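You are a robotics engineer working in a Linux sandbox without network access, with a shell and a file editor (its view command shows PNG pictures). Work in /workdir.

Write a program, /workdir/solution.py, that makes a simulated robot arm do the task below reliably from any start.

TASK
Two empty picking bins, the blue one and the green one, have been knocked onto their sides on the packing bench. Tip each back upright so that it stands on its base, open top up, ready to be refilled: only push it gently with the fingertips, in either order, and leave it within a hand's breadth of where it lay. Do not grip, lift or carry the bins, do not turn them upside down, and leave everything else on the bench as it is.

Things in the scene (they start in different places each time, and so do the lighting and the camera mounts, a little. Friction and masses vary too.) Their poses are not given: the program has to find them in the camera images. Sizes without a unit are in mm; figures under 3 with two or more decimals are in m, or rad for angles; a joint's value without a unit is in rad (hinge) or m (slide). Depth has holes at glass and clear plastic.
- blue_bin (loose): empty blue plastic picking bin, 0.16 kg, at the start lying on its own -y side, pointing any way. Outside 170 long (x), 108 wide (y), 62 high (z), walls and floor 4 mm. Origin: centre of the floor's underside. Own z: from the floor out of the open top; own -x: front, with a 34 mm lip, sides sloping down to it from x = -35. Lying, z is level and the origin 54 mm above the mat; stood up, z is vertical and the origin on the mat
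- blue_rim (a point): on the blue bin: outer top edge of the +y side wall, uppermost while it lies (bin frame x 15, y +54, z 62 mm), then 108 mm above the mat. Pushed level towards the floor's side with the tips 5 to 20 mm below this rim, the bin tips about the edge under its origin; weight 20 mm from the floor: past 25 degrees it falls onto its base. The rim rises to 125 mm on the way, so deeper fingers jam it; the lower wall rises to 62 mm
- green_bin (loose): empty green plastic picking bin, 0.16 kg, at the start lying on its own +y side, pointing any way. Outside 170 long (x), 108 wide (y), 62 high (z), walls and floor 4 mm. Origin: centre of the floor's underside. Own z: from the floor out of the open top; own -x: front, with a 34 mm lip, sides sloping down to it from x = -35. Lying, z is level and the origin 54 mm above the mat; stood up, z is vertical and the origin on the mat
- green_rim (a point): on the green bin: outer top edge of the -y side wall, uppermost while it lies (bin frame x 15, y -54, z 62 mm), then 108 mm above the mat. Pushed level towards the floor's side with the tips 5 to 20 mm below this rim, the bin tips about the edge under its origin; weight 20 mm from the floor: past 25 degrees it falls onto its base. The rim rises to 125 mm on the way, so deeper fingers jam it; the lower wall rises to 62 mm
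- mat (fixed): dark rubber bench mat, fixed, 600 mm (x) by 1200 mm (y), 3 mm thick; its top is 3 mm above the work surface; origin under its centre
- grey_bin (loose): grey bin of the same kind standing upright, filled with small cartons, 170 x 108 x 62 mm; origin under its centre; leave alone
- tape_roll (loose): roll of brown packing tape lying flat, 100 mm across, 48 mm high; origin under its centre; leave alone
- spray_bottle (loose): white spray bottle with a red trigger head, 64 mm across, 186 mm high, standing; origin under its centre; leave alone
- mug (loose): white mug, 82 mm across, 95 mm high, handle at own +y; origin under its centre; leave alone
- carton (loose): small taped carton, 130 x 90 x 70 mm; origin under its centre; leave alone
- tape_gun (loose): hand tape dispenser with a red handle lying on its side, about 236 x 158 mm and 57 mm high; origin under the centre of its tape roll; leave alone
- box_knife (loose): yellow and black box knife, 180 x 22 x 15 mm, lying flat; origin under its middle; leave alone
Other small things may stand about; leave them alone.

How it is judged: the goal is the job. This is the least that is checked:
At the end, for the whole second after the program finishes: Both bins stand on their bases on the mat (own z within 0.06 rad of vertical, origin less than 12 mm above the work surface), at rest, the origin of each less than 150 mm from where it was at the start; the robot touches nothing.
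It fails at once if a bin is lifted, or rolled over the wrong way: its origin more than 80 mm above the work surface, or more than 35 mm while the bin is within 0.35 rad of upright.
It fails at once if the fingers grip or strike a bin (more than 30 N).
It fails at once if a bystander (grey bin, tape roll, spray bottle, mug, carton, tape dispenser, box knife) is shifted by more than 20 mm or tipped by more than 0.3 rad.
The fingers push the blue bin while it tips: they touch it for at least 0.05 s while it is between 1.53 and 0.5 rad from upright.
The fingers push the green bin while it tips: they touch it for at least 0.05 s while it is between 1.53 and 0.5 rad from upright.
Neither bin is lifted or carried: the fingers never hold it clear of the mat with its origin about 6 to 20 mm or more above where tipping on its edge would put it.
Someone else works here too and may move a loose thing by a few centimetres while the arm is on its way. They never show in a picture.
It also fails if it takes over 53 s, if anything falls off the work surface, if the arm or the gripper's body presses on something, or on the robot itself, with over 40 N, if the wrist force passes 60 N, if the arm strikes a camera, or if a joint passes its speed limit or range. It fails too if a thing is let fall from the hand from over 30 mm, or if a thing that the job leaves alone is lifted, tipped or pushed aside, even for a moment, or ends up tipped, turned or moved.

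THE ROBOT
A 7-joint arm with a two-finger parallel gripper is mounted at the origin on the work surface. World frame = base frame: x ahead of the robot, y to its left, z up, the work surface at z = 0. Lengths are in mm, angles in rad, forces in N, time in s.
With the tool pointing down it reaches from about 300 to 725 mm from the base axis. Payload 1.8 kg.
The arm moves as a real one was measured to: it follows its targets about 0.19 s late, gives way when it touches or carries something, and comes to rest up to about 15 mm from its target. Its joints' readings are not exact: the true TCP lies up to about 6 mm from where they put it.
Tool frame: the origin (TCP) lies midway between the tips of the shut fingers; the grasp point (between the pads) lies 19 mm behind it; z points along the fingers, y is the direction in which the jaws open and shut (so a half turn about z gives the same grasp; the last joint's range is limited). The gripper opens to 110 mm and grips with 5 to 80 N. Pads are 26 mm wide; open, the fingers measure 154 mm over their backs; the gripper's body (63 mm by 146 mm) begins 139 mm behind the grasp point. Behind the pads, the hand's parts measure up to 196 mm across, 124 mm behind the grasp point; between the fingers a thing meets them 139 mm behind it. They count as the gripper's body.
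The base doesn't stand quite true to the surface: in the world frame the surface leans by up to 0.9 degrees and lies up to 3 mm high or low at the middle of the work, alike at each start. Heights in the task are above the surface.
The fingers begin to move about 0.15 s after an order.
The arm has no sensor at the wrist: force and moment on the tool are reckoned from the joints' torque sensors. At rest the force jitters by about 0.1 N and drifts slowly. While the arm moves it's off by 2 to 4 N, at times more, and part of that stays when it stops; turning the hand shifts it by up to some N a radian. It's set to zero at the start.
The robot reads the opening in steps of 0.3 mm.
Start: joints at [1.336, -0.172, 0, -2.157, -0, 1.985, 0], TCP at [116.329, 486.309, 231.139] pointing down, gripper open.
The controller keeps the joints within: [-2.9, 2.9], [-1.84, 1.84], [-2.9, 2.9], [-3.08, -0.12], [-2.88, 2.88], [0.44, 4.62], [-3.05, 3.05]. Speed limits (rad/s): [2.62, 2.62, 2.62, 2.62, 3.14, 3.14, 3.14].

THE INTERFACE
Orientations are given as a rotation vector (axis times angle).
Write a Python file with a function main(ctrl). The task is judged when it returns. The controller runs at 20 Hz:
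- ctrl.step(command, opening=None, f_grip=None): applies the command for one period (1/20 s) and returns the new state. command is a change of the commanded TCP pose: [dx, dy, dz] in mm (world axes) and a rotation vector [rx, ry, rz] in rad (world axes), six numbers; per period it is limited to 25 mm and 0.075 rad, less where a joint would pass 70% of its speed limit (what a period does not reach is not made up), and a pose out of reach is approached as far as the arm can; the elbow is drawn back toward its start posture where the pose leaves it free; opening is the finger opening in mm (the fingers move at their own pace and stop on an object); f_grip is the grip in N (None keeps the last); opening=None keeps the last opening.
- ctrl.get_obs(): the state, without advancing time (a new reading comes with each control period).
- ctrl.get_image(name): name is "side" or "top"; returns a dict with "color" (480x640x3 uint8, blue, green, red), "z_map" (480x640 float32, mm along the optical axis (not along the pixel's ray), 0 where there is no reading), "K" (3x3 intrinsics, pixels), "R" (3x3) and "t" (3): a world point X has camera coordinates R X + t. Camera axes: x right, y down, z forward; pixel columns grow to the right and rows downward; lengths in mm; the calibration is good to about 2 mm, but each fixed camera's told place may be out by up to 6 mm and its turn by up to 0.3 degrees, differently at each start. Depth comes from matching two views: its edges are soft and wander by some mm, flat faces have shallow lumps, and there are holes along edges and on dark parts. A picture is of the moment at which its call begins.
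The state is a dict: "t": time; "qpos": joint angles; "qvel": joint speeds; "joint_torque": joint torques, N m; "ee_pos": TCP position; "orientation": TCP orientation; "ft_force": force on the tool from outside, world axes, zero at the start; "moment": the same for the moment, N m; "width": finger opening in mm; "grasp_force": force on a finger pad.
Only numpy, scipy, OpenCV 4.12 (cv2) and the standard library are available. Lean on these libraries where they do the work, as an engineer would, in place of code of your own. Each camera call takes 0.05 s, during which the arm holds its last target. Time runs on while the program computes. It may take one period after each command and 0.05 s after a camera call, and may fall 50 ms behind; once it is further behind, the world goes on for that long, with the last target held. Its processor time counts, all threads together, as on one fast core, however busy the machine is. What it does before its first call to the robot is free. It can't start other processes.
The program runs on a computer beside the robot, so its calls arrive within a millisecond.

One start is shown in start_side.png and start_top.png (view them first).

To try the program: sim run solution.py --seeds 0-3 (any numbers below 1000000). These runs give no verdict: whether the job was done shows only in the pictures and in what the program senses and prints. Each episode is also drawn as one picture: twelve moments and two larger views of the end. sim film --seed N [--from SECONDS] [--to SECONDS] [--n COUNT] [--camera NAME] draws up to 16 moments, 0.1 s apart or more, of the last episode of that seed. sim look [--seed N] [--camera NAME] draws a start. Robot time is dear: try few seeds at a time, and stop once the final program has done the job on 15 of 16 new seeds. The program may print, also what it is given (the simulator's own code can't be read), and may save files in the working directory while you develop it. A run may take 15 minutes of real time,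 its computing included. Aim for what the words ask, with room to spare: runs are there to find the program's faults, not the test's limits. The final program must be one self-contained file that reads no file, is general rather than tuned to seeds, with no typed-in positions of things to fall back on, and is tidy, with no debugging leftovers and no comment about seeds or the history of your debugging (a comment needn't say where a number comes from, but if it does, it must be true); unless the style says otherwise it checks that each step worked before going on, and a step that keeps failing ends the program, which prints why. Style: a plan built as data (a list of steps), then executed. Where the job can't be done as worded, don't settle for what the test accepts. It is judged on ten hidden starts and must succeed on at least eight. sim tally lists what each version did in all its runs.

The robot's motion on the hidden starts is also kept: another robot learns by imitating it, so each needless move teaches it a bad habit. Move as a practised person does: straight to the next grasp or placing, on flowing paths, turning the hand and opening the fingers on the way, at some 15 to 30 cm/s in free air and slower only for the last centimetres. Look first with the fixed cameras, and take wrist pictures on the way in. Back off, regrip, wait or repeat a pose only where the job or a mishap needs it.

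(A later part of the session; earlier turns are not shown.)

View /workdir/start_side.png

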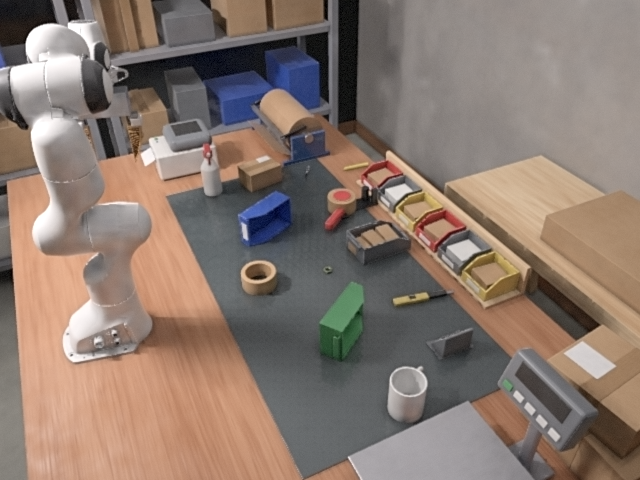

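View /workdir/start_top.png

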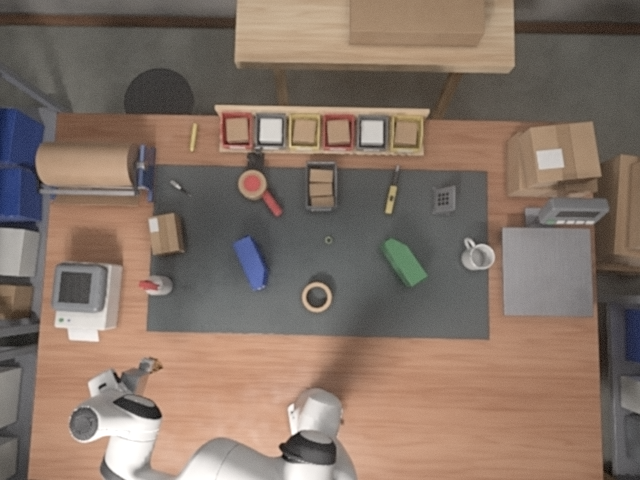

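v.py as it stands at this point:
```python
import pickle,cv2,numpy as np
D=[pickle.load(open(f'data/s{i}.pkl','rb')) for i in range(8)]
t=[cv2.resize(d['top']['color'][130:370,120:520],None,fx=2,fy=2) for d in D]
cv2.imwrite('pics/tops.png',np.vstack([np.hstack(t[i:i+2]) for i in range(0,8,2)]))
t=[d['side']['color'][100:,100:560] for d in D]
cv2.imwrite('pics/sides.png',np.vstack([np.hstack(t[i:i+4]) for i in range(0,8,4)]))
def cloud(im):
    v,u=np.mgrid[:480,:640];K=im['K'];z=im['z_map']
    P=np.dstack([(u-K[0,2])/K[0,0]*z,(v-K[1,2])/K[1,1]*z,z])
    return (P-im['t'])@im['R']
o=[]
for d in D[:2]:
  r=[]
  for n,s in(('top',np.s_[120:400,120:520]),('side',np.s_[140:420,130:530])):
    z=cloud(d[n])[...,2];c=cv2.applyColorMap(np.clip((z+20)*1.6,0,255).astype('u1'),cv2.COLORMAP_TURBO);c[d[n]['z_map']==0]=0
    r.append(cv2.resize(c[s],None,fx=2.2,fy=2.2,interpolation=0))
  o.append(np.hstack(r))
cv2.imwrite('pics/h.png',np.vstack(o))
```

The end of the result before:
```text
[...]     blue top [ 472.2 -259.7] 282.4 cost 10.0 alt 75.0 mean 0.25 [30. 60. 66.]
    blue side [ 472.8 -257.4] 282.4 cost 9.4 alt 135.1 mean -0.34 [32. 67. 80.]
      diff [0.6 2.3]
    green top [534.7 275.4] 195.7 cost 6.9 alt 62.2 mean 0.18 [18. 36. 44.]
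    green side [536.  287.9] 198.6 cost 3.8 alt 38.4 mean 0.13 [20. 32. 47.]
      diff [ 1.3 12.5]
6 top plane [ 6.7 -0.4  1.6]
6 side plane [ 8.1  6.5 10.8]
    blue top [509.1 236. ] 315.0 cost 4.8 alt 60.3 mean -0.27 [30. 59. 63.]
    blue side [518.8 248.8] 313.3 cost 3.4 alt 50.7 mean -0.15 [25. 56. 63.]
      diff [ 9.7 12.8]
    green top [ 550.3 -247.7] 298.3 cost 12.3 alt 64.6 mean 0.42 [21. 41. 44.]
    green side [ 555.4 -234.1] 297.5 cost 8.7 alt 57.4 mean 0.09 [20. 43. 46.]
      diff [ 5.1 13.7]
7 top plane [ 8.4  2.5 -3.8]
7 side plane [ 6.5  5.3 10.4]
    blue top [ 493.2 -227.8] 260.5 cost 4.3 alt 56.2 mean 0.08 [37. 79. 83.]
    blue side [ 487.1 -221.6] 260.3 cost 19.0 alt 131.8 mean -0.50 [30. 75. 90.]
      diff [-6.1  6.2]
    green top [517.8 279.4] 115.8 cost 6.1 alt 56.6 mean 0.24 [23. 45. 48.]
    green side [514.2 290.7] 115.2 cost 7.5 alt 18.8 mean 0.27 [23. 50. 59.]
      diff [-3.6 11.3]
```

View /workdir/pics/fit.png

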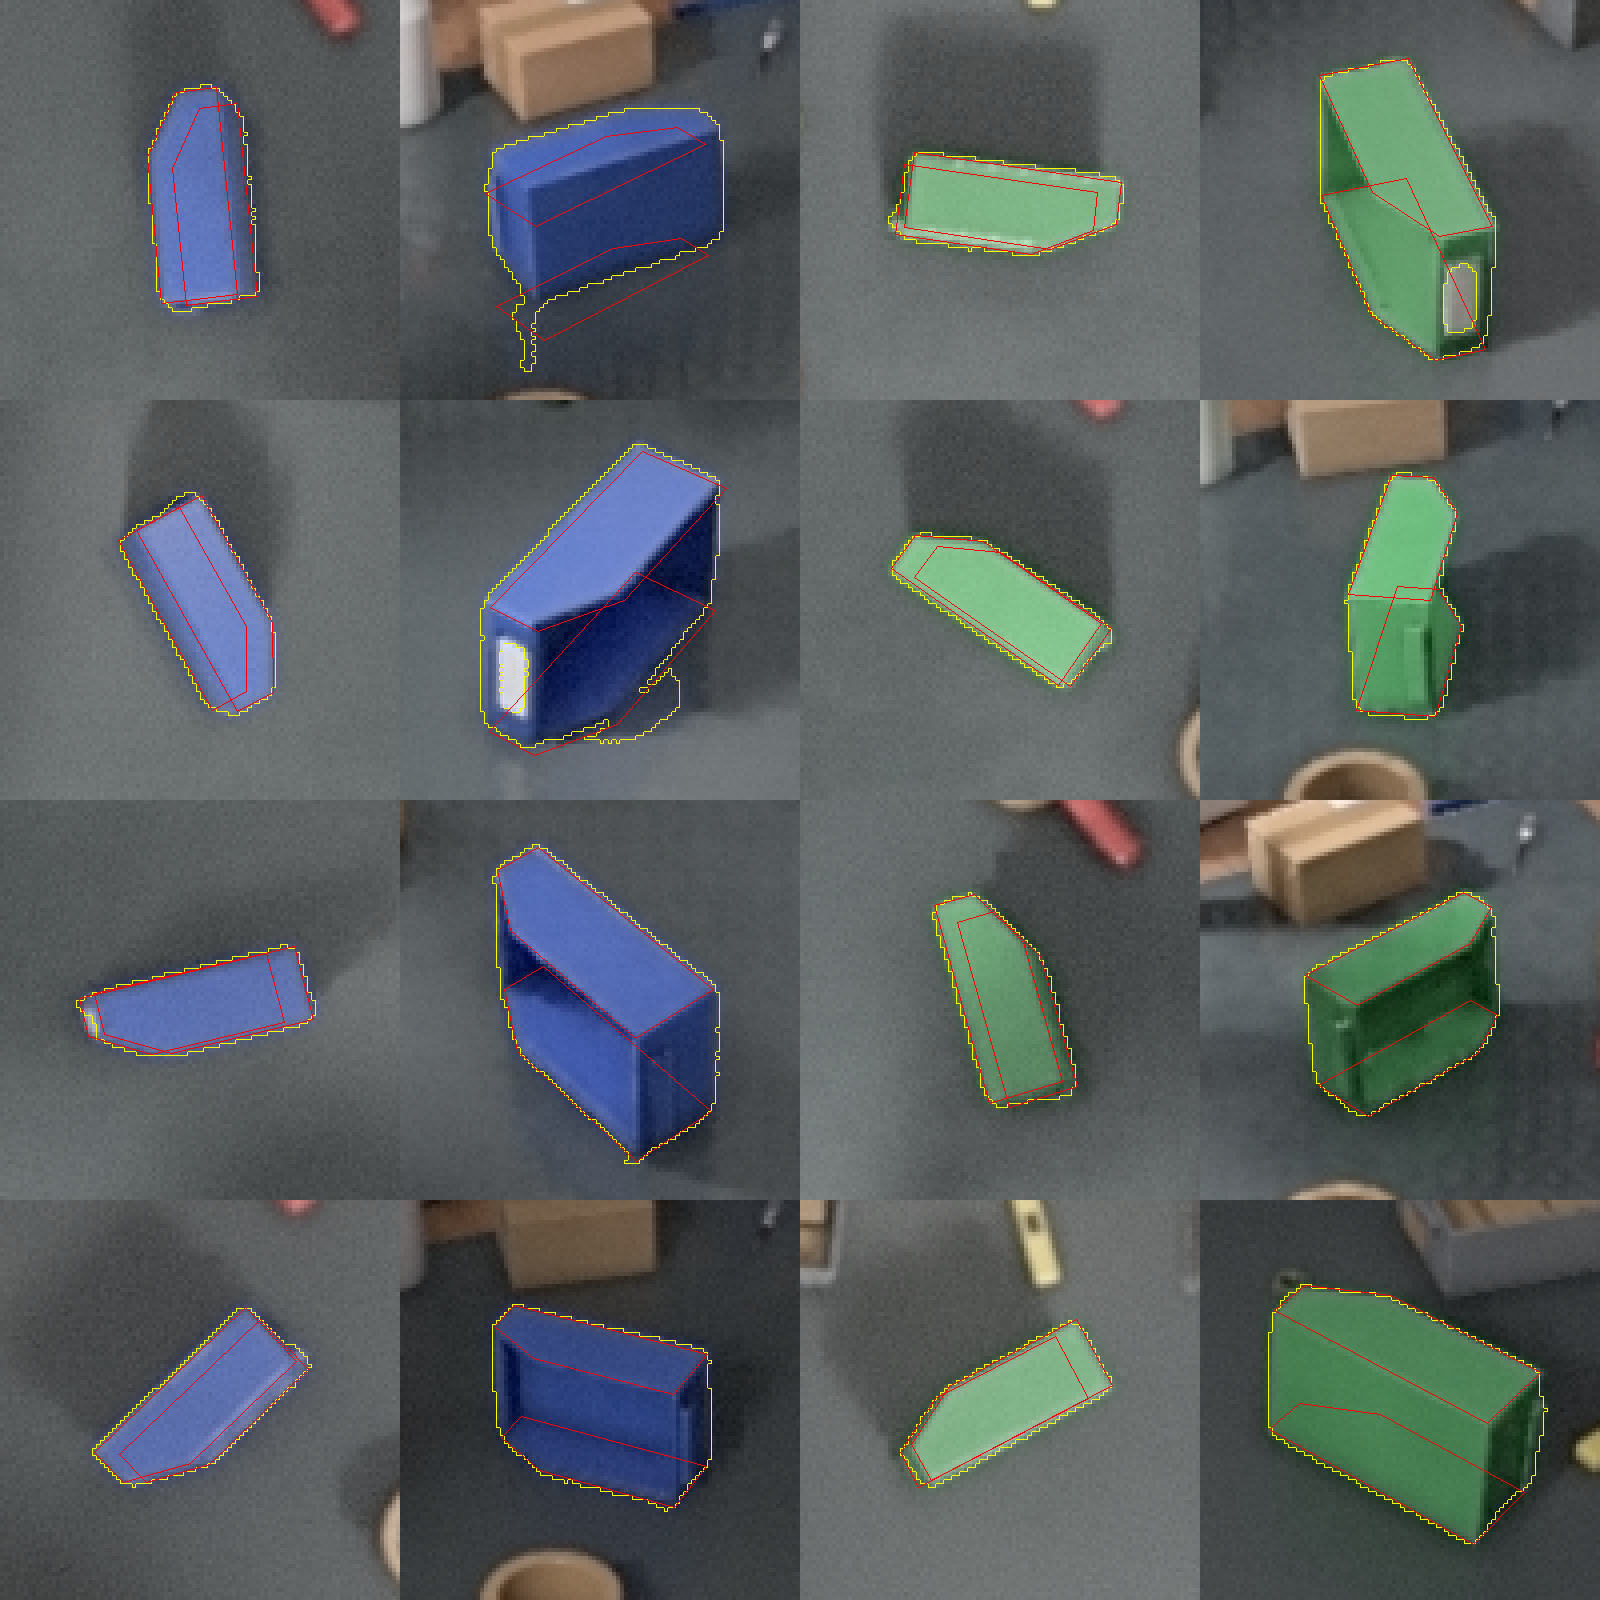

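```bash
cd /workdir; cat > solution.py <<'E'
"""Tip two picking bins from their sides back onto their bases with the fingertips.

Each bin is found by fitting its known shape to its coloured outline in the fixed
cameras. The fingers come down in front of its open side and push the upper rim along
the arc it describes, until the bin is past its balance point and settles on its base.
Units: mm, rad, s, N.
"""
from collections import deque, namedtuple
from dataclasses import dataclass, field

import cv2
import numpy as np
from scipy.optimize import least_squares
from scipy.spatial.transform import Rotation

# Scene
MAT_TOP = 3.0
BIN_WIDTH, BIN_HEIGHT = 108.0, 62.0
BIN_PROFILE = np.array([(-85, 0), (85, 0), (85, 62), (-35, 62), (-85, 34)], float)  # own x, z
UP = np.array([0.0, 0.0, 1.0])

# Vision
CAMERAS = ("side", "top")
ANGLES = np.linspace(0, 2 * np.pi, 48, endpoint=False)
DIRECTIONS = np.array([np.cos(ANGLES), np.sin(ANGLES)])
MIN_CHROMA = 14
MIN_BLOB = 25           # pixels
WORK_RADII = (250.0, 800.0)
MAX_MISFIT = 1.3        # median outline error, pixels
MOVED_SHIFT, MOVED_TURN = 8.0, 0.12

# Motion
PERIOD, ARM_LAG = 0.05, 0.19
MAX_STEP, MAX_TURN_STEP = 24.0, 0.072
BLEND_PERIODS = 6
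TRIM_GAIN, MAX_TRIM = 2.0, 20.0
TRAVEL_SPEED, LOWER_SPEED, PUSH_SPEED = 250.0, 110.0, 60.0
TURN_SPEED = 1.1
WRIST_RANGE = 2.7
FORCE_LIMIT = 12.0

# The push
FINGER_GAP = 20.0
FINGER_HALF_WIDTH = 13.0
PUSH_X = 12.0           # along the bin: on the straight part of the rim, near the weight
TIP_DEPTH = 14.0        # fingertips below the rim
STAND_OFF = 28.0        # gap between fingers and rim on the way down
CLEAR_HEIGHT = MAT_TOP + BIN_WIDTH + 40.0
PUSH_TILTS = np.radians(np.arange(0, 36, 5))
LANDING_LOOKS = 4
MAX_TRIES = 3


class StepFailed(Exception):
    """A step did not have the effect it should."""


# ---------------------------------------------------------------- bin geometry

@dataclass
class Bin:
    """A pose is (x, y, yaw): the middle of the edge the bin tips about, and its own +x."""
    name: str
    channel: int        # its colour's index in a BGR picture
    upper_side: int     # sign of the own y that is uppermost while it lies
    pose: np.ndarray = None
    upright: bool = False
    camera_bias: dict = field(default_factory=dict)

    def to_world(self, points, pose):
        """World coordinates of points given as (along the bin, along the push, up)."""
        along = np.array([np.cos(pose[2]), np.sin(pose[2]), 0.0])
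        push = self.upper_side * np.array([-along[1], along[0], 0.0])
        return np.asarray(points) @ [along, push, UP] + [pose[0], pose[1], MAT_TOP]

    def corners(self, pose, upright):
        return self.to_world([(x, y, z) if upright else (x, -z, y)
                              for x, z in BIN_PROFILE for y in (0.0, BIN_WIDTH)], pose)

    def push_point(self, tilt, gap=0.0):
        """TCP position that puts the fingers `gap` before the rim of the bin tipped by `tilt`."""
        ahead = BIN_WIDTH * np.sin(tilt) - BIN_HEIGHT * np.cos(tilt)
        height = BIN_WIDTH * np.cos(tilt) + BIN_HEIGHT * np.sin(tilt)
        return self.to_world((PUSH_X, ahead - FINGER_HALF_WIDTH - gap, height - TIP_DEPTH),
                             self.pose)


def wrap(angle):
    return (angle + np.pi) % (2 * np.pi) - np.pi


def at_height(point, height):
    return np.array([point[0], point[1], height])


def limited(vector, length):
    return vector * min(1.0, length / max(np.linalg.norm(vector), 1e-9))


# ---------------------------------------------------------------- vision

Outline = namedtuple("Outline", "image extents centre")
Fit = namedtuple("Fit", "cost misfit pose upright")


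def project(image, points):
    pixels = (points @ image["R"].T + image["t"]) @ image["K"].T
    return pixels[:, :2] / pixels[:, 2:]


def back_project(image, pixels):
    rays = np.c_[pixels, np.ones(len(pixels))] @ np.linalg.inv(image["K"]).T
    depth = image["z_map"][pixels[:, 1], pixels[:, 0]]
    return (rays * depth[:, None] - image["t"]) @ image["R"]


def extents(pixels):
    """How far a shape reaches in each direction; fingers across its middle don't alter this."""
    return (pixels @ DIRECTIONS).max(axis=0)


def find_outline(image, bin_):
    """The bin's coloured outline in a picture, or None if it doesn't show."""
    planes = list(cv2.split(image["color"]))
    own = planes.pop(bin_.channel)
    chroma = cv2.subtract(own, cv2.max(*planes))
    mask = (chroma > MIN_CHROMA) & (chroma > cv2.dilate(chroma, np.ones((5, 5))) // 2)
    mask = cv2.morphologyEx(mask.astype(np.uint8), cv2.MORPH_OPEN, np.ones((3, 3)))
    count, labels = cv2.connectedComponents(mask)
    rows, columns = np.nonzero(mask)
    pixels, blob, strength = np.c_[columns, rows], labels[rows, columns], chroma[rows, columns]

    points = back_project(image, pixels)
    radius = np.hypot(points[:, 0], points[:, 1])
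    plausible = ((radius > WORK_RADII[0]) & (radius < WORK_RADII[1])
                 & (points[:, 2] > 25) & (points[:, 2] < CLEAR_HEIGHT))
    sizes = np.bincount(blob[plausible], minlength=count)
    if sizes.max() < MIN_BLOB:
        return None
    main_blob = blob == sizes.argmax()
    centre = np.median(points[plausible & main_blob], axis=0)

    # The fingers may cut the bin into several blobs; its reflection in the mat is paler.
    near = plausible & (np.linalg.norm(points - centre, axis=1) < 130)
    keep = main_blob | (np.bincount(blob[near], minlength=count) >= MIN_BLOB)[blob]
    keep &= strength > 0.33 * np.percentile(strength[main_blob], 90)
    return Outline(image, extents(pixels[keep]), centre)


def outline_error(pose, outline, bin_, upright):
    return extents(project(outline.image, bin_.corners(pose, upright))) - outline.extents


def fit_pose(outline, bin_, guess, upright):
    """The pose near `guess` that best explains the outline, ignoring hidden corners."""
    for loss in ("linear", "cauchy"):
        result = least_squares(outline_error, guess, args=(outline, bin_, upright), loss=loss,
                               x_scale=(60, 60, 1), ftol=1e-2, max_nfev=10)
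        guess = result.x
    return Fit(result.cost, np.median(np.abs(result.fun)), result.x, upright)


def guess_poses(outline, bin_):
    """The two opposite lying poses whose outlines have most nearly the shape seen."""
    def centred(yaw):
        middle = bin_.corners((0, 0, yaw), False).mean(axis=0)
        return np.append((outline.centre - middle)[:2], yaw)

    def shape_error(yaw):
        error = outline_error(centred(yaw), outline, bin_, False)
        shift = 2 * DIRECTIONS @ error / len(ANGLES)
        return np.abs(error - shift @ DIRECTIONS).sum()

    yaw = min(ANGLES, key=shape_error)
    return centred(yaw), centred(yaw + np.pi)


def observe(arm, bin_):
    """Look at a known bin again and update it. Returns whether it has moved."""
    for camera in CAMERAS:
        outline = find_outline(arm.ctrl.get_image(camera), bin_)
        if outline is None:
            continue
        bias = bin_.camera_bias.get(camera, 0.0)
        fit = min((fit_pose(outline, bin_, bin_.pose + bias, upright) for upright in (False, True)),
                  key=lambda f: f.cost)
        if fit.misfit > MAX_MISFIT:
            continue
        change = fit.pose - bias - bin_.pose
        moved = np.linalg.norm(change[:2]) > MOVED_SHIFT or abs(change[2]) > MOVED_TURN
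        if moved:
            bin_.pose = bin_.pose + change
        bin_.upright = fit.upright
        return moved
    raise StepFailed(f"no camera shows the {bin_.name} bin either lying or standing")


# ---------------------------------------------------------------- motion

class Arm:
    """Streams a blended path with the tool pointing down.

    A lead point (x, y, z, yaw) runs along straight legs; its moving average rounds the
    corners and is what the arm follows, trimmed by the measured tracking error.
    """

    def __init__(self, ctrl):
        self.ctrl = ctrl
        self.state = ctrl.get_obs()
        self.sent_position = np.array(self.state["ee_pos"])
        self.sent_rotation = Rotation.from_rotvec(self.state["orientation"])
        self.lead = np.append(self.sent_position, self.measured_yaw())
        self.recent = deque([self.lead] * BLEND_PERIODS, maxlen=BLEND_PERIODS)
        lag = round(ARM_LAG / PERIOD)
        self.due = deque([self.sent_position] * lag, maxlen=lag)
        self.trim = np.zeros(3)
        self.clock = self.state["t"]

    def measured_yaw(self):
        tool_x = Rotation.from_rotvec(self.state["orientation"]).apply([1, 0, 0])
        return np.arctan2(tool_x[1], tool_x[0])

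    def yaw_for(self, heading, position):
        """Of the two hand yaws in line with `heading`, the one easier on the last joint."""
        here, yaw = self.state["ee_pos"], self.measured_yaw()
        swing = wrap(np.arctan2(position[1], position[0]) - np.arctan2(here[1], here[0]))

        def effort(turn):
            wrist = abs(self.state["qpos"][6] + swing - turn)
            return wrist > WRIST_RANGE, abs(turn) + 0.5 * wrist

        turn = min(wrap(heading - yaw) + np.pi * np.arange(-1, 2), key=effort)
        return self.lead[3] + wrap(yaw - self.lead[3]) + turn

    def tick(self):
        """Advance the path by one period; a period spent on a picture is made up."""
        self.recent.append(self.lead)
        target = np.mean(self.recent, axis=0)
        self.due.append(target[:3])
        now = self.ctrl.get_obs()["t"]
        self.clock = max(self.clock + PERIOD, now)
        if self.clock < now + PERIOD / 2:
            return
        rotation = Rotation.from_euler("xz", [np.pi, target[3]])
        shift = limited(target[:3] + self.trim - self.sent_position, MAX_STEP)
        turn = limited((rotation * self.sent_rotation.inv()).as_rotvec(), MAX_TURN_STEP)
        self.state = self.ctrl.step(np.r_[shift, turn], opening=FINGER_GAP)
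        self.clock = self.state["t"]
        self.sent_position = self.sent_position + shift
        self.sent_rotation = Rotation.from_rotvec(turn) * self.sent_rotation
        error = self.due[0] - self.state["ee_pos"]
        self.trim = limited(self.trim + TRIM_GAIN * PERIOD * error, MAX_TRIM)

    def move(self, points, speed, yaw=None, short_by=0.0):
        """Lead the hand through `points` without stopping; give up if it meets resistance."""
        free_force = np.array(self.state["ft_force"])
        for point in points:
            leg = np.append(point, self.lead[3] if yaw is None else yaw) - self.lead
            duration = max(np.linalg.norm(leg[:3]) / speed, abs(leg[3]) / TURN_SPEED)
            periods = max(1, round(duration / PERIOD))
            for _ in range(periods):
                if np.linalg.norm(point - self.lead[:3]) < short_by:
                    break
                self.lead = self.lead + leg / periods
                self.tick()
                force = np.linalg.norm(self.state["ft_force"] - free_force)
                if force > FORCE_LIMIT:
                    self.halt()
                    raise StepFailed(f"the fingers met {force:.0f} N of resistance")

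    def halt(self):
        """Drop the rest of the path and stay where the hand is."""
        self.lead = np.append(self.state["ee_pos"], self.recent[0][3])
        self.recent.extend([self.lead] * BLEND_PERIODS)
        self.due.extend([self.lead[:3]] * self.due.maxlen)
        self.run_out()

    def run_out(self):
        """Let the hand catch up with the lead point."""
        for _ in range(BLEND_PERIODS + self.due.maxlen):
            self.tick()


# ---------------------------------------------------------------- steps

def locate(arm, *bins):
    """Find the lying bins in both cameras, and note how far each camera is from their mean."""
    images = {camera: arm.ctrl.get_image(camera) for camera in CAMERAS}
    for bin_ in bins:
        outlines = {camera: outline for camera, image in images.items()
                    if (outline := find_outline(image, bin_))}
        if not outlines:
            raise StepFailed(f"the {bin_.name} bin is not in sight")
        options = [{camera: fit_pose(outline, bin_, guess, False)
                    for camera, outline in outlines.items()}
                   for guess in guess_poses(outlines.get("top") or outlines["side"], bin_)]
        fits = min(options, key=lambda option: sum(fit.cost for fit in option.values()))
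        poses = {camera: fit.pose for camera, fit in fits.items() if fit.misfit <= MAX_MISFIT}
        if not poses:
            raise StepFailed(f"the {bin_.name} thing in sight is not a bin on its side")
        bin_.pose = np.mean(list(poses.values()), axis=0)
        bin_.camera_bias = {camera: pose - bin_.pose for camera, pose in poses.items()}


def reach(arm, bin_):
    """Travel to above the bin's open side, looking on the way in case it has been moved."""
    if arm.lead[2] < CLEAR_HEIGHT - 1:
        arm.move([at_height(arm.lead, CLEAR_HEIGHT)], LOWER_SPEED)
    for short_by in (100.0, 0.0, 0.0):
        above = at_height(bin_.push_point(0, STAND_OFF), CLEAR_HEIGHT)
        arm.move([above], TRAVEL_SPEED, arm.yaw_for(bin_.pose[2] + np.pi / 2, above), short_by)
        if not observe(arm, bin_) and not short_by:
            return
    raise StepFailed(f"the {bin_.name} bin keeps moving")


def lower(arm, bin_):
    """Bring the fingertips down in front of the rim, and check the bin is still there."""
    arm.move([bin_.push_point(0, STAND_OFF)], LOWER_SPEED)
    if observe(arm, bin_):
        raise StepFailed(f"the {bin_.name} bin was moved")


def push(arm, bin_):
    """Follow the rim past the balance point, lift away, and see the bin land."""
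    arm.move([bin_.push_point(tilt) for tilt in PUSH_TILTS], PUSH_SPEED)
    arm.move([at_height(arm.lead, CLEAR_HEIGHT)], LOWER_SPEED)
    observe(arm, bin_)
    if not bin_.upright:
        raise StepFailed(f"the {bin_.name} bin is still on its side")


def confirm(arm, *bins):
    arm.run_out()
    for bin_ in bins:
        observe(arm, bin_)


def main(ctrl):
    arm = Arm(ctrl)
    bins = [Bin("blue", 0, +1), Bin("green", 1, -1)]
    locate(arm, *bins)
    bins.sort(key=lambda b: np.linalg.norm(b.pose[:2] - arm.lead[:2]))
    for b in bins:
        for s in (reach, lower, push):
            try:
                s(arm, b)
            except StepFailed as e:
                print(e)
                if s is not push: return
    confirm(arm, *bins)
E
cat > devtail.py <<'E'

import pickle,time as _t
_LOG=[];_IM=[];_C=[None]
def _now(): return round(_C[0].get_obs()['t'],2)
_tick=Arm.tick
def tick(s):
    _tick(s);_LOG.append(np.r_[s.state['t'],s.due[0],s.state['ee_pos'],s.trim,s.state['ft_force'],s.state['qpos'][6],s.state['width']])
Arm.tick=tick
_fp=fit_pose;_F=[]
def fit_pose(o,b,g,u):
    f=_fp(o,b,g,u);_F.append(f);return f
_fo=find_outline
def find_outline(im,b):
    _IM.append((_now(),b.name,im,b.pose,dict(b.camera_bias)));return _fo(im,b)
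def _w(f):
    def g(arm,*b,**k):
        _F.clear();t=_now();c=_t.process_time();r='EXC'
        try:
            r=f(arm,*b,**k);return r
        finally:
            print(t,f.__name__,b[0].name,r,'%dms'%(1e3*(_t.process_time()-c)),'tcp',arm.state['ee_pos'].round(),' | '.join('%s c%.0f m%.1f %.0f %.0f %.2f'%('U' if x.upright else 'L',x.cost,x.misfit,*x.pose) for x in _F))
    g.__name__=f.__name__;return g
observe=_w(observe);locate=_w(locate)
_main=main
def main(ctrl):
    _C[0]=ctrl
    try:_main(ctrl)
    finally:
        f='data/r%d.pkl'%int(abs(_IM[0][2]['t']).sum()*100);print('end',_now(),f,'q7max %.2f'%max(abs(l[13]) for l in _LOG));pickle.dump((np.array(_LOG),_IM),open(f,'wb'))
E
cat > off.py <<'E'
import pickle,time,solution as S,numpy as np
for i in range(8):
    d=pickle.load(open(f'data/s{i}.pkl','rb'))
    class C:
        get_image=staticmethod(lambda n:d[n])
    class A: ctrl=C
    B=[S.Bin('blue',0,1),S.Bin('green',1,-1)];t=time.process_time();S.locate(A,*B);t=time.process_time()-t
    for b in B:
        f=[S.fit_pose(S.find_outline(d[n+'2'],b),b,b.pose,u) for n in S.CAMERAS for u in(False,True)]
        print(i,round(t,3),b.pose.round(2),b.camera_bias['side'].round(2),[(round(x.cost),round(float(x.misfit),1)) for x in f],(f[0].pose-b.pose-b.camera_bias['side']).round(2))
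E
python3 off.py && cat solution.py devtail.py > dev.py && sim run dev.py --seeds 0-1
```

```text
0 0.033 [522.37 240.53   3.28] [-3.42  0.26  0.02] [(6, 0.4), (43, 1.9), (16, 0.8), (49, 1.2)] [-0.23 -0.11 -0.01]
0 0.033 [ 534.24 -221.44    1.43] [-3.16 -0.43  0.01] [(17, 0.8), (51, 2.6), (6, 0.5), (48, 0.9)] [ 0.02  0.16 -0.  ]
1 0.031 [ 492.99 -253.74    2.85] [ 3.17 -7.37  0.03] [(23, 1.2), (25, 1.3), (5, 0.4), (50, 1.4)] [ 0.27  0.84 -0.01]
1 0.031 [509.62 294.93   5.66] [ 3.92 -4.8  -0.03] [(19, 0.9), (34, 1.3), (17, 0.7), (57, 3.7)] [ 0.25  0.48 -0.  ]
2 0.026 [497.01 248.2    3.75] [0.39 6.85 0.03] [(6, 0.5), (44, 2.0), (13, 0.5), (50, 1.3)] [-0.08 -0.11 -0.  ]
2 0.026 [ 525.74 -231.62    3.48] [-0.01  5.73  0.01] [(5, 0.4), (54, 2.8), (11, 0.8), (55, 2.6)] [-0.12 -0.5  -0.  ]
3 0.03 [ 476.96 -263.67    0.52] [0.11 1.61 0.01] [(5, 0.4), (47, 2.1), (6, 0.4), (47, 1.2)] [ 0.12 -0.08  0.  ]
3 0.03 [478.65 228.65   4.14] [0.11 0.3  0.01] [(7, 0.6), (64, 4.3), (4, 0.3), (46, 0.9)] [0.1  0.08 0.  ]
4 0.026 [540.68 259.32   3.68] [-0.06  5.41  0.04] [(8, 0.6), (43, 1.6), (11, 0.6), (47, 1.1)] [-0.05  0.17  0.  ]
4 0.026 [ 514.78 -259.84    4.22] [1.4  2.54 0.01] [(19, 1.2), (65, 3.5), (8, 0.4), (57, 4.1)] [ 0.03  0.02 -0.  ]
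5 0.029 [ 472.67 -257.7     4.93] [1.65 4.1  0.  ] [(8, 0.5), (53, 2.6), (13, 0.8), (57, 2.0)] [-0.38  0.19  0.01]
5 0.029 [535.75 281.79   3.44] [0.75 6.81 0.03] [(5, 0.3), (44, 2.1), (8, 0.7), (53, 3.1)] [-0.33 -0.17  0.  ]
6 0.024 [513.9  243.37   5.49] [ 4.7   7.26 -0.02] [(3, 0.3), (49, 2.5), (4, 0.3), (47, 1.1)] [ 0.19 -0.05 -0.  ]
6 0.024 [ 552.58 -240.84    5.2 ] [ 2.31  7.46 -0.01] [(5, 0.4), (42, 1.7), (11, 0.7), (51, 0.9)] [ 0.    0.03 -0.  ]
7 0.029 [ 491.84 -221.97    4.55] [-1.37  6.2   0.01] [(13, 0.6), (64, 4.5), (4, 0.4), (54, 2.4)] [ 0.01  0.07 -0.  ]
7 0.029 [516.09 285.96   2.01] [-1.68  6.29 -0.01] [(13, 0.5), (36, 1.8), (6, 0.3), (65, 4.8)] [-0.01  0.04  0.  ]
seed 0: ran (10.75 s)
  peaks (forces smoothed over 0.04 s; joint_speed as a share of its limit): {'wrist_N': 1.84, 'joint_speed': 0.24}
  printed:
    0.0 locate blue None 45ms tcp [117. 487. 232.] L c6 m0.4 519 241 3.30 | L c15 m0.7 525 240 3.27 | L c13 m0.6 505 297 6.48 | L c23 m0.9 515 295 6.39 | L c17 m0.7 531 -222 1.44 | L c7 m0.5 537 -221 1.42 | L c27 m1.3 476 -202 4.55 | L c24 m1.0 485 -206 4.51
    1.35 observe blue False 13ms tcp [347. 389. 180.] L c7 m0.5 519 242 3.31 | U c42 m2.0 510 358 3.45
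    1.7 observe blue False 11ms tcp [427. 360. 167.] L c7 m0.5 519 241 3.32 | U c43 m1.9 510 359 3.45
    2.2 observe blue False 13ms tcp [508. 335. 127.] L c7 m0.5 519 241 3.32 | U c43 m2.0 510 359 3.45
    4.4 observe blue False 12ms tcp [511. 240. 119.] L c45 m2.3 520 120 3.31 | U c7 m0.4 518 238 3.28
    5.8 observe green False 12ms tcp [454. -40. 153.] L c16 m0.7 531 -222 1.43 | U c51 m2.6 467 -165 1.17
    6.15 observe green False 12ms tcp [ 439. -123.  152.] L c16 m0.8 531 -222 1.44 | U c51 m2.6 467 -164 1.17
    6.65 observe green False 14ms tcp [ 426. -208.  136.] L c20 m0.9 531 -220 1.44 | U c53 m2.6 467 -165 1.16
    8.85 observe green True 10ms tcp [ 534. -210.  118.] L c54 m3.3 602 -256 1.59 | U c23 m0.9 537 -215 1.42
    9.35 observe blue False 10ms tcp [ 541. -211.  150.] L c42 m2.0 523 129 3.24 | U c6 m0.5 518 238 3.28
    9.4 observe green False 13ms tcp [ 541. -211.  150.] L c46 m2.0 598 -263 1.62 | U c14 m0.7 537 -218 1.42
    end 9.45 data/r224881.pkl q7max 1.29
seed 1: stopped at 9.85 s: the program stopped with an error, or used up its computing time (9.85 s)
  peaks (forces smoothed over 0.04 s; joint_speed as a share of its limit): {'wrist_N': 1.85, 'joint_speed': 0.24}
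  printed:
    Traceback (most recent call last):
      File "/workdir/dev.py", line 378, in main
        try:_main(ctrl)
            ~~~~~^^^^^^
      File "/workdir/dev.py", line 351, in main
        confirm(arm, *bins)
        ~~~~~~~^^^^^^^^^^^^
      File "/workdir/dev.py", line 336, in confirm
        observe(arm, bin_)
        ~~~~~~~^^^^^^^^^^^
      File "/workdir/dev.py", line 370, in g
        r=f(arm,*b,**k);return r
      File "/workdir/dev.py", line 195, in observe
        raise StepFailed(f"no camera shows the {bin_.name} bin either lying or standing")
    program.StepFailed: no camera shows the blue bin either lying or standing
    0.0 locate blue None 43ms tcp [117. 487. 232.] L c24 m1.1 496 -261 2.88 | L c5 m0.3 490 -246 2.81 | L c23 m0.9 509 -204 6.07 | L c23 m1.0 499 -193 6.01 | L c22 m1.3 513 289 5.63 | L c16 m0.7 506 300 5.69 | L c20 m0.8 552 331 8.66 | L c26 m1.2 542 344 8.81
    1.6 observe green True 12ms tcp [422. 411. 180.] L c21 m1.2 513 289 5.63 | U c35 m1.5 572 386 5.74
    2.0 observe green False 13ms tcp [520. 392. 161.] L c19 m1.1 513 289 5.63 | U c34 m1.4 572 387 5.74
    2.5 observe green False 11ms tcp [598. 358. 127.] L c20 m0.9 514 290 5.63 | U c34 m1.4 572 386 5.73
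    4.7 observe green False 12ms tcp [523. 283. 119.] L c48 m1.8 446 193 5.52 | U c21 m1.0 515 287 5.71
    6.05 observe blue False 25ms tcp [509.  15. 152.] L c23 m1.4 497 -260 2.87 | U c24 m1.1 534 -155 2.86 | L c8 m0.5 490 -246 2.82 | U c54 m2.9 516 -162 2.97
    6.5 observe blue False 13ms tcp [506. -77. 152.] L c21 m1.2 496 -260 2.87 | U c25 m1.2 533 -155 2.86
    7.0 observe blue False 10ms tcp [ 505. -165.  135.] L c20 m1.1 496 -261 2.86 | U c24 m1.1 533 -155 2.86
    9.2 observe blue False 13ms tcp [ 480. -248.  118.] L c33 m1.2 458 -365 2.87 | U c21 m1.2 491 -261 2.86
    9.7 observe green False 10ms tcp [ 481. -245.  156.] L c46 m1.4 457 200 5.68 | U c22 m1.0 516 288 5.70
    9.75 observe blue EXC 19ms tcp [ 481. -245.  156.] L c34 m1.3 458 -365 2.87 | U c21 m1.3 492 -261 2.86
    end 9.85 data/r225936.pkl q7max 1.75
seed 0 drawn, picture: /workdir/pics/film_10_0.png
seed 1 drawn, picture: /workdir/pics/film_10_1.png
2 run
```

View /workdir/pics/film_10_1.png

```bash
cd /workdir; sim tally; sim film --seed 0 --from 6.6 --to 9.0 --n 12 --camera side; python3 -c "
import pickle,numpy as np
np.set_printoptions(suppress=True,linewidth=200,precision=1)
L,I=pickle.load(open('data/r224881.pkl','rb'))
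for l in L[::3]: print('%.2f'%l[0],l[4:7],'err',l[1:4]-l[4:7],'trim',l[7:10],'F',l[10:13],l[14].round())
"
```

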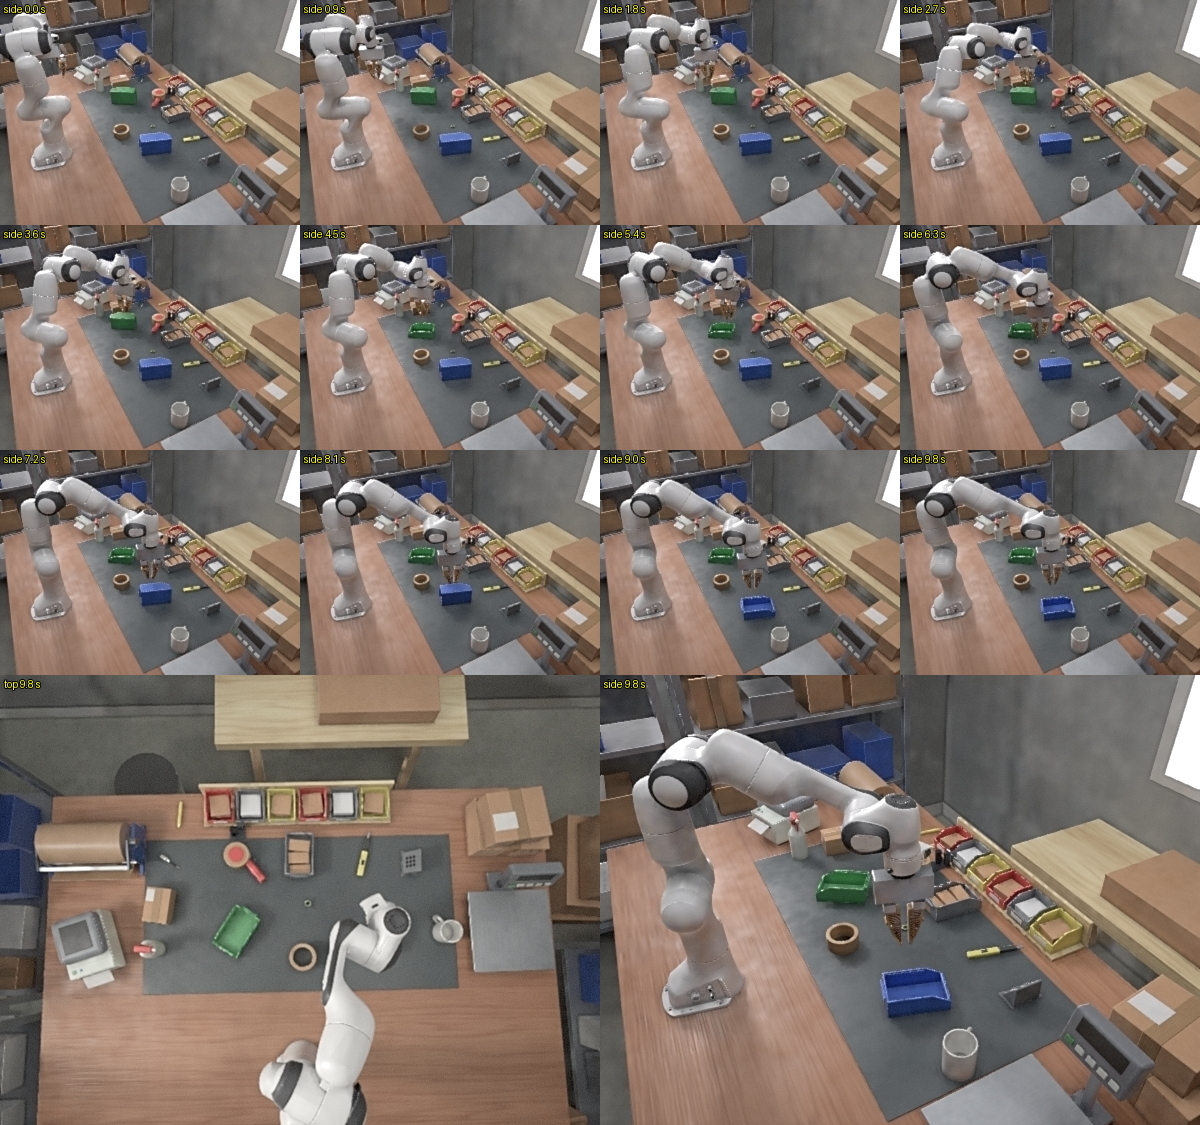

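```text
version 1, grab.py: 8 runs, on seeds 0-7; peak wrist force 0 N, highest fall 0 mm, largest shift of a thing to be left alone 0 mm
version 2, dev.py: 2 runs, on seeds 0-1; peak wrist force 2 N, highest fall 15 mm, largest shift of a thing to be left alone 0 mm
The program as it stands hasn't run.
picture: /workdir/pics/part_0_0.png
0.00 [117.  486.7 232.1] err [0. 0. 0.] trim [0. 0. 0.] F [0. 0. 0.] 110.0
0.25 [117.7 486.5 232.1] err [ 1.2 -0.6 -0.4] trim [ 0.1 -0.1 -0. ] F [-1.1 -0.2 -0.4] 110.0
0.40 [128.4 483.  231.1] err [ 7.7 -3.7 -3.2] trim [ 1.7 -0.9 -0.7] F [-2.2 -0.   0.8] 65.0
0.55 [157.3 471.  226.2] err [11.2 -4.2 -5.2] trim [ 5.  -2.1 -2.1] F [-2.1  0.8 -0.6] 23.0
0.70 [197.3 454.7 218.6] err [ 5.6 -1.2 -5. ] trim [ 7.3 -2.9 -3.6] F [-1.7  0.7 -1.2] 20.0
0.85 [236.2 438.1 210.2] err [ 1.1  2.1 -3.9] trim [ 8.  -2.5 -4.9] F [ 0.  -0.   0.3] 20.0
1.00 [270.9 423.6 201.3] err [ 0.8  3.3 -2.4] trim [ 8.2 -1.6 -5.8] F [-1.   1.1 -0.9] 20.0
1.15 [302.9 409.  190.9] err [3.2 4.6 0.6] trim [ 8.9 -0.4 -5.9] F [-1.6  0.2 -1.2] 20.0
1.30 [335.7 394.2 182.1] err [4.7 6.1 2. ] trim [10.2  1.3 -5.4] F [-3.5  0.2  0.4] 20.0
1.45 [371.1 380.  176. ] err [3.8 7.1 0.8] trim [11.   2.7 -5.1] F [-1.2  0.2 -0.8] 20.0
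1.60 [403.4 368.  170.7] err [ 5.8  5.7 -1.3] trim [12.6  4.6 -5.3] F [-2.9  2.2 -1.3] 20.0
1.70 [427.2 359.9 166.8] err [16.4  0.5 -4.7] trim [13.6  5.6 -5.8] F [-4.4  0.2 -0.5] 20.0
1.90 [472.2 344.3 156.7] err [ 3.9  3.6 -2.6] trim [14.8  6.8 -6.5] F [-2.4 -0.1 -0.6] 20.0
2.05 [497.5 336.3 144.9] err [-4.2  5.  -2.5] trim [14.5  8.1 -7.3] F [-1.5  0.3 -0.9] 20.0
2.20 [507.9 334.9 127.4] err [-12.8   5.6  -0.7] trim [11.4  9.9 -7.8] F [-3.  1. -1.] 20.0
2.35 [507.5 339.9 110.2] err [-12.4   0.6   0.3] trim [ 8.8 10.2 -7.7] F [-3.2 -0.1 -2.5] 20.0
2.50 [506.2 343.3  97.4] err [-10.6  -5.8   2.3] trim [ 5.5  9.  -7.3] F [-3.2  0.7 -2.6] 20.0
2.65 [504.9 338.8  89.9] err [-8.2 -9.   7.1] trim [ 2.8  6.6 -5.7] F [-2.5  0.7 -1.4] 20.0
2.80 [506.4 329.2  87. ] err [-8.3 -8.7 10. ] trim [ 0.4  3.9 -2.9] F [-3.3  0.4 -1.6] 20.0
2.95 [506.7 318.4  89.3] err [-7.3 -6.4  9. ] trim [-1.9  1.8 -0. ] F [-2.2  0.9 -0.3] 20.0
3.10 [506.2 309.9  95.4] err [-5.6 -5.4  5.8] trim [-3.8  0.1  2.1] F [-1.6  0.9 -1.6] 20.0
3.25 [505.4 302.9 102.4] err [-3.8 -5.8  2.1] trim [-5.1 -1.6  3.1] F [-2.6  0.2  0. ] 20.0
3.40 [504.8 295.1 107.6] err [-2.1 -5.5 -0.3] trim [-5.9 -3.4  3.2] F [-4.4  0.9 -0.1] 20.0
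3.55 [504.8 285.8 110.7] err [-0.9 -4.  -1.2] trim [-6.3 -4.7  2.9] F [-5.   2.2 -0.5] 20.0
3.70 [505.  275.7 112.4] err [ 0.  -1.8 -1.1] trim [-6.4 -5.5  2.5] F [-3.9  1.1 -1.3] 20.0
3.85 [505.4 265.9 113.1] err [ 0.8  0.1 -0.6] trim [-6.2 -5.6  2.3] F [-4.  -0.3 -0.3] 20.0
4.00 [506.  256.9 113.5] err [ 1.4  1.  -0.3] trim [-5.9 -5.4  2.2] F [-4.6  1.6 -0.1] 20.0
4.15 [506.9 248.8 113.7] err [ 1.8  1.1 -0.4] trim [-5.4 -5.1  2.1] F [-3.4  1.9 -0.3] 20.0
4.30 [508.6 242.1 115. ] err [1.  1.1 0.8] trim [-4.9 -4.8  2.1] F [-2.3  0.6 -2.2] 20.0
4.40 [511.  240.  118.5] err [-1.   0.5  8.1] trim [-5.  -4.6  2.7] F [-4.  0. -3.] 20.0
4.60 [511.4 239.1 132.5] err [-1.7 -0.7  9.5] trim [-5.7 -4.5  5.3] F [-3.8  1.3 -0.8] 20.0
4.75 [510.6 227.9 146.5] err [-4.2 -8.1  3.6] trim [-6.5 -6.1  7.1] F [-2.9  1.6 -0.9] 20.0
4.90 [510.5 197.4 155.1] err [-10.3 -12.9  -4.1] trim [-9.  -9.8  6.6] F [-2.   2.3 -0.3] 20.0
5.05 [504.4 152.5 156. ] err [-10.6  -5.3  -5. ] trim [-12.3 -12.3   5. ] F [ 0.2  0.6 -0.3] 20.0
5.20 [492.6 106.7 154.4] err [-5.4  3.1 -3.4] trim [-14.6 -12.1   3.8] F [ 0.1 -0.2 -0.8] 20.0
5.35 [479.6  66.4 153.3] err [ 1.1  6.1 -2.3] trim [-14.9 -10.4   3.1] F [0.9 0.  0.1] 20.0
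5.50 [468.5  30.5 152.9] err [ 5.7  4.7 -1.9] trim [-13.6  -8.8   2.5] F [ 2.4 -0.7 -1.6] 20.0
5.65 [460.2  -4.4 152.9] err [ 7.4  2.2 -1.9] trim [-11.5  -7.9   1.9] F [ 2.5 -1.7 -0.6] 20.0
5.80 [453.9 -39.9 152.9] err [ 7.2  0.4 -1.9] trim [-9.2 -7.7  1.3] F [ 3.1 -1.4 -1.4] 20.0
5.95 [448.5 -74.9 152.7] err [ 6.1 -2.  -1.7] trim [-8.  -7.9  1. ] F [ 5.5 -3.6 -1.1] 20.0
6.10 [ 442.1 -109.8  152.4] err [ 5.9 -4.4 -1.4] trim [-6.2 -9.1  0.5] F [ 5.2 -2.6 -1.7] 20.0
6.25 [ 433.4 -147.9  152.5] err [ 8.2 -3.6 -1.5] trim [-4.8 -9.9  0.2] F [ 4.8 -6.3 -1.2] 20.0
6.40 [ 426.5 -179.8  152.2] err [ 9.6 -2.8 -3.9] trim [ -2.  -11.1  -0.6] F [ 5.2 -7.9  0.3] 20.0
6.55 [ 424.4 -202.1  145.4] err [ 9.5  7.  -7.9] trim [  0.9 -10.1  -2.6] F [ 4.  -8.4 -0.1] 20.0
6.65 [ 425.9 -208.1  136.3] err [  8.1  13.1 -15. ] trim [ 2.6 -7.7 -4.4] F [ 5.  -7.7  0. ] 20.0
6.85 [ 432.9 -206.5  113.5] err [ 1.6 11.4 -7.5] trim [ 3.5 -3.9 -7. ] F [ 5.1 -6.7 -1.7] 20.0
7.00 [ 438.2 -202.3   98.4] err [ 0.9  6.5 -0.5] trim [ 3.7 -1.4 -7.9] F [ 4.5 -7.3 -1.8] 20.0
7.15 [ 442.6 -198.3   90.2] err [5.2 1.3 6.8] trim [ 4.8 -0.6 -6.5] F [ 4.2 -6.9 -0.6] 20.0
7.30 [ 451.5 -197.7   90.7] err [ 5.4 -0.7  6.5] trim [ 6.6 -0.7 -4.4] F [ 5.7 -8.3 -1.8] 20.0
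7.45 [ 464.6 -200.3   95.3] err [0.6 0.8 3.7] trim [ 7.3 -0.6 -3. ] F [ 6.2 -9.  -2.2] 20.0
7.60 [ 476.3 -203.1   99.9] err [-3.8  2.5  2.5] trim [ 6.5 -0.  -2.2] F [ 6.9 -6.6 -1.1] 20.0
7.75 [ 484.5 -204.5  103.8] err [-4.5  2.9  1.7] trim [ 5.2  0.8 -1.6] F [ 6.5 -6.4 -1.6] 20.0
7.90 [ 491.2 -205.2  107.1] err [-3.6  2.5  1. ] trim [ 4.   1.6 -1.2] F [ 6.4 -6.7 -0.4] 20.0
8.05 [ 497.6 -205.6  110. ] err [-2.3  1.8  0.2] trim [ 3.2  2.2 -1.1] F [ 6.3 -6.6 -0.3] 20.0
8.20 [ 504.3 -206.   112.2] err [-1.   1.  -0.4] trim [ 2.7  2.6 -1.1] F [ 5.6 -7.4  0. ] 20.0
8.35 [ 511.4 -206.6  113.6] err [-0.1  0.5 -0.8] trim [ 2.6  2.8 -1.3] F [ 4.7 -8.4  0.8] 20.0
8.50 [ 518.9 -207.4  114.2] err [ 0.4  0.2 -0.9] trim [ 2.7  2.9 -1.6] F [ 5.7 -7.2  0. ] 20.0
8.65 [ 526.6 -208.5  114.2] err [ 0.8  0.1 -0.9] trim [ 2.9  2.9 -1.8] F [ 4.9 -7.7 -0.3] 20.0
8.80 [ 532.8 -209.4  116.1] err [-0.1  0.3  2.4] trim [ 3.   3.  -1.5] F [ 5.9 -7.3 -1.5] 20.0
8.95 [ 536.6 -209.9  124.4] err [-2.5  0.5  7.6] trim [ 2.7  3.1 -0.3] F [ 4.  -8.2 -0.5] 20.0
9.10 [ 540.1 -211.   135.4] err [-6.   1.7 10.1] trim [1.1 3.5 2.7] F [ 4.6 -8.4 -1.5] 20.0
9.25 [ 541.6 -211.3  146. ] err [-7.5  1.9  5. ] trim [-1.   4.1  4.8] F [ 5.2 -8.   0.7] 20.0
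```

View /workdir/pics/part_0_0.png

```bash
cd /workdir; cat > an.py <<'E'
import pickle,numpy as np,solution as S,cv2
np.set_printoptions(suppress=True,linewidth=250,precision=1)
T=[]
for f in('r224881','r225936'):
  L,I=pickle.load(open(f'data/{f}.pkl','rb'))
  for t,n,im,p,cb in I:
    if p is None or im['K'][0,0]<500: continue
    b=S.Bin(n,int(n=='green'),1 if n=='blue' else -1);o=S.find_outline(im,b)
    F=min((S.fit_pose(o,b,p,u) for u in(0,1)),key=lambda f:f.cost)
    e=S.outline_error(F.pose,o,b,F.upright);print(t,n,F.upright,'z',o.centre[2].round(),'med',np.median(e).round(1),np.median(abs(e-np.median(e))).round(1))
    q=S.project(im,b.corners(F.pose,F.upright));u,v=q.mean(0).astype(int)-50
    c=cv2.resize(im['color'][v:v+100,u:u+100],None,fx=4,fy=4,interpolation=0);q=((q-[u,v]+.5)*4).astype('i4')
    cv2.polylines(c,[q[::2].copy(),q[1::2].copy()],True,(0,0,255));T.append(c)
cv2.imwrite('pics/fit.png',np.vstack([np.hstack([T[i] for i in r]) for r in((2,3,6,7),(12,13,16,19))]))
E
python3 an.py
```

View /workdir/pics/fit.png

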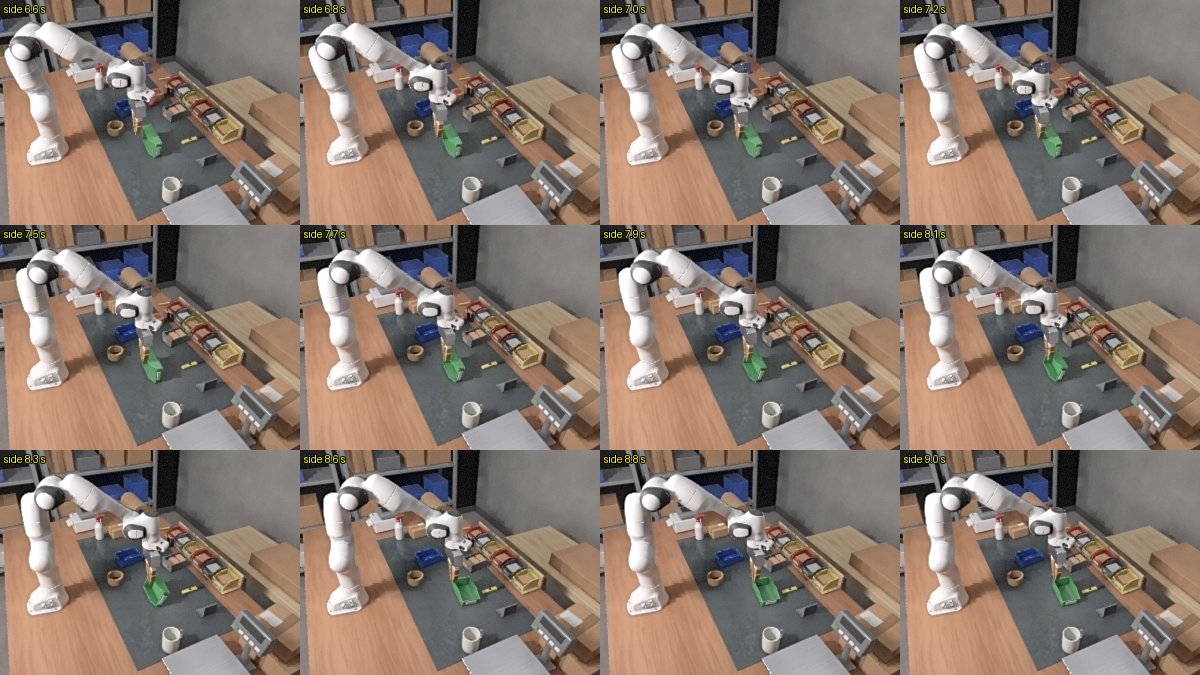

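```text
1.4 blue 0 z 79.0 med 0.3 0.4
1.75 blue 0 z 78.0 med 0.3 0.4
2.25 blue 0 z 77.0 med 0.3 0.4
4.45 blue 1 z 40.0 med 0.2 0.4
5.85 green 0 z 101.0 med 0.7 0.5
6.2 green 0 z 105.0 med 0.8 0.5
6.7 green 0 z 104.0 med 0.9 0.8
8.9 green 1 z 37.0 med 0.9 0.8
9.4 blue 1 z 39.0 med 0.2 0.4
9.45 green 1 z 37.0 med 0.7 0.7
1.65 green 0 z 84.0 med 1.2 0.3
2.05 green 0 z 82.0 med 1.1 0.4
2.55 green 0 z 84.0 med 0.9 0.3
4.75 green 1 z 41.0 med 0.9 0.6
6.1 blue 0 z 83.0 med 1.4 0.7
6.55 blue 0 z 86.0 med 1.2 0.7
7.05 blue 0 z 90.0 med 1.1 0.7
9.25 blue 1 z 41.0 med 1.2 0.6
9.75 green 1 z 40.0 med 1.0 0.7
9.8 blue 1 z 41.0 med 1.3 0.5
```

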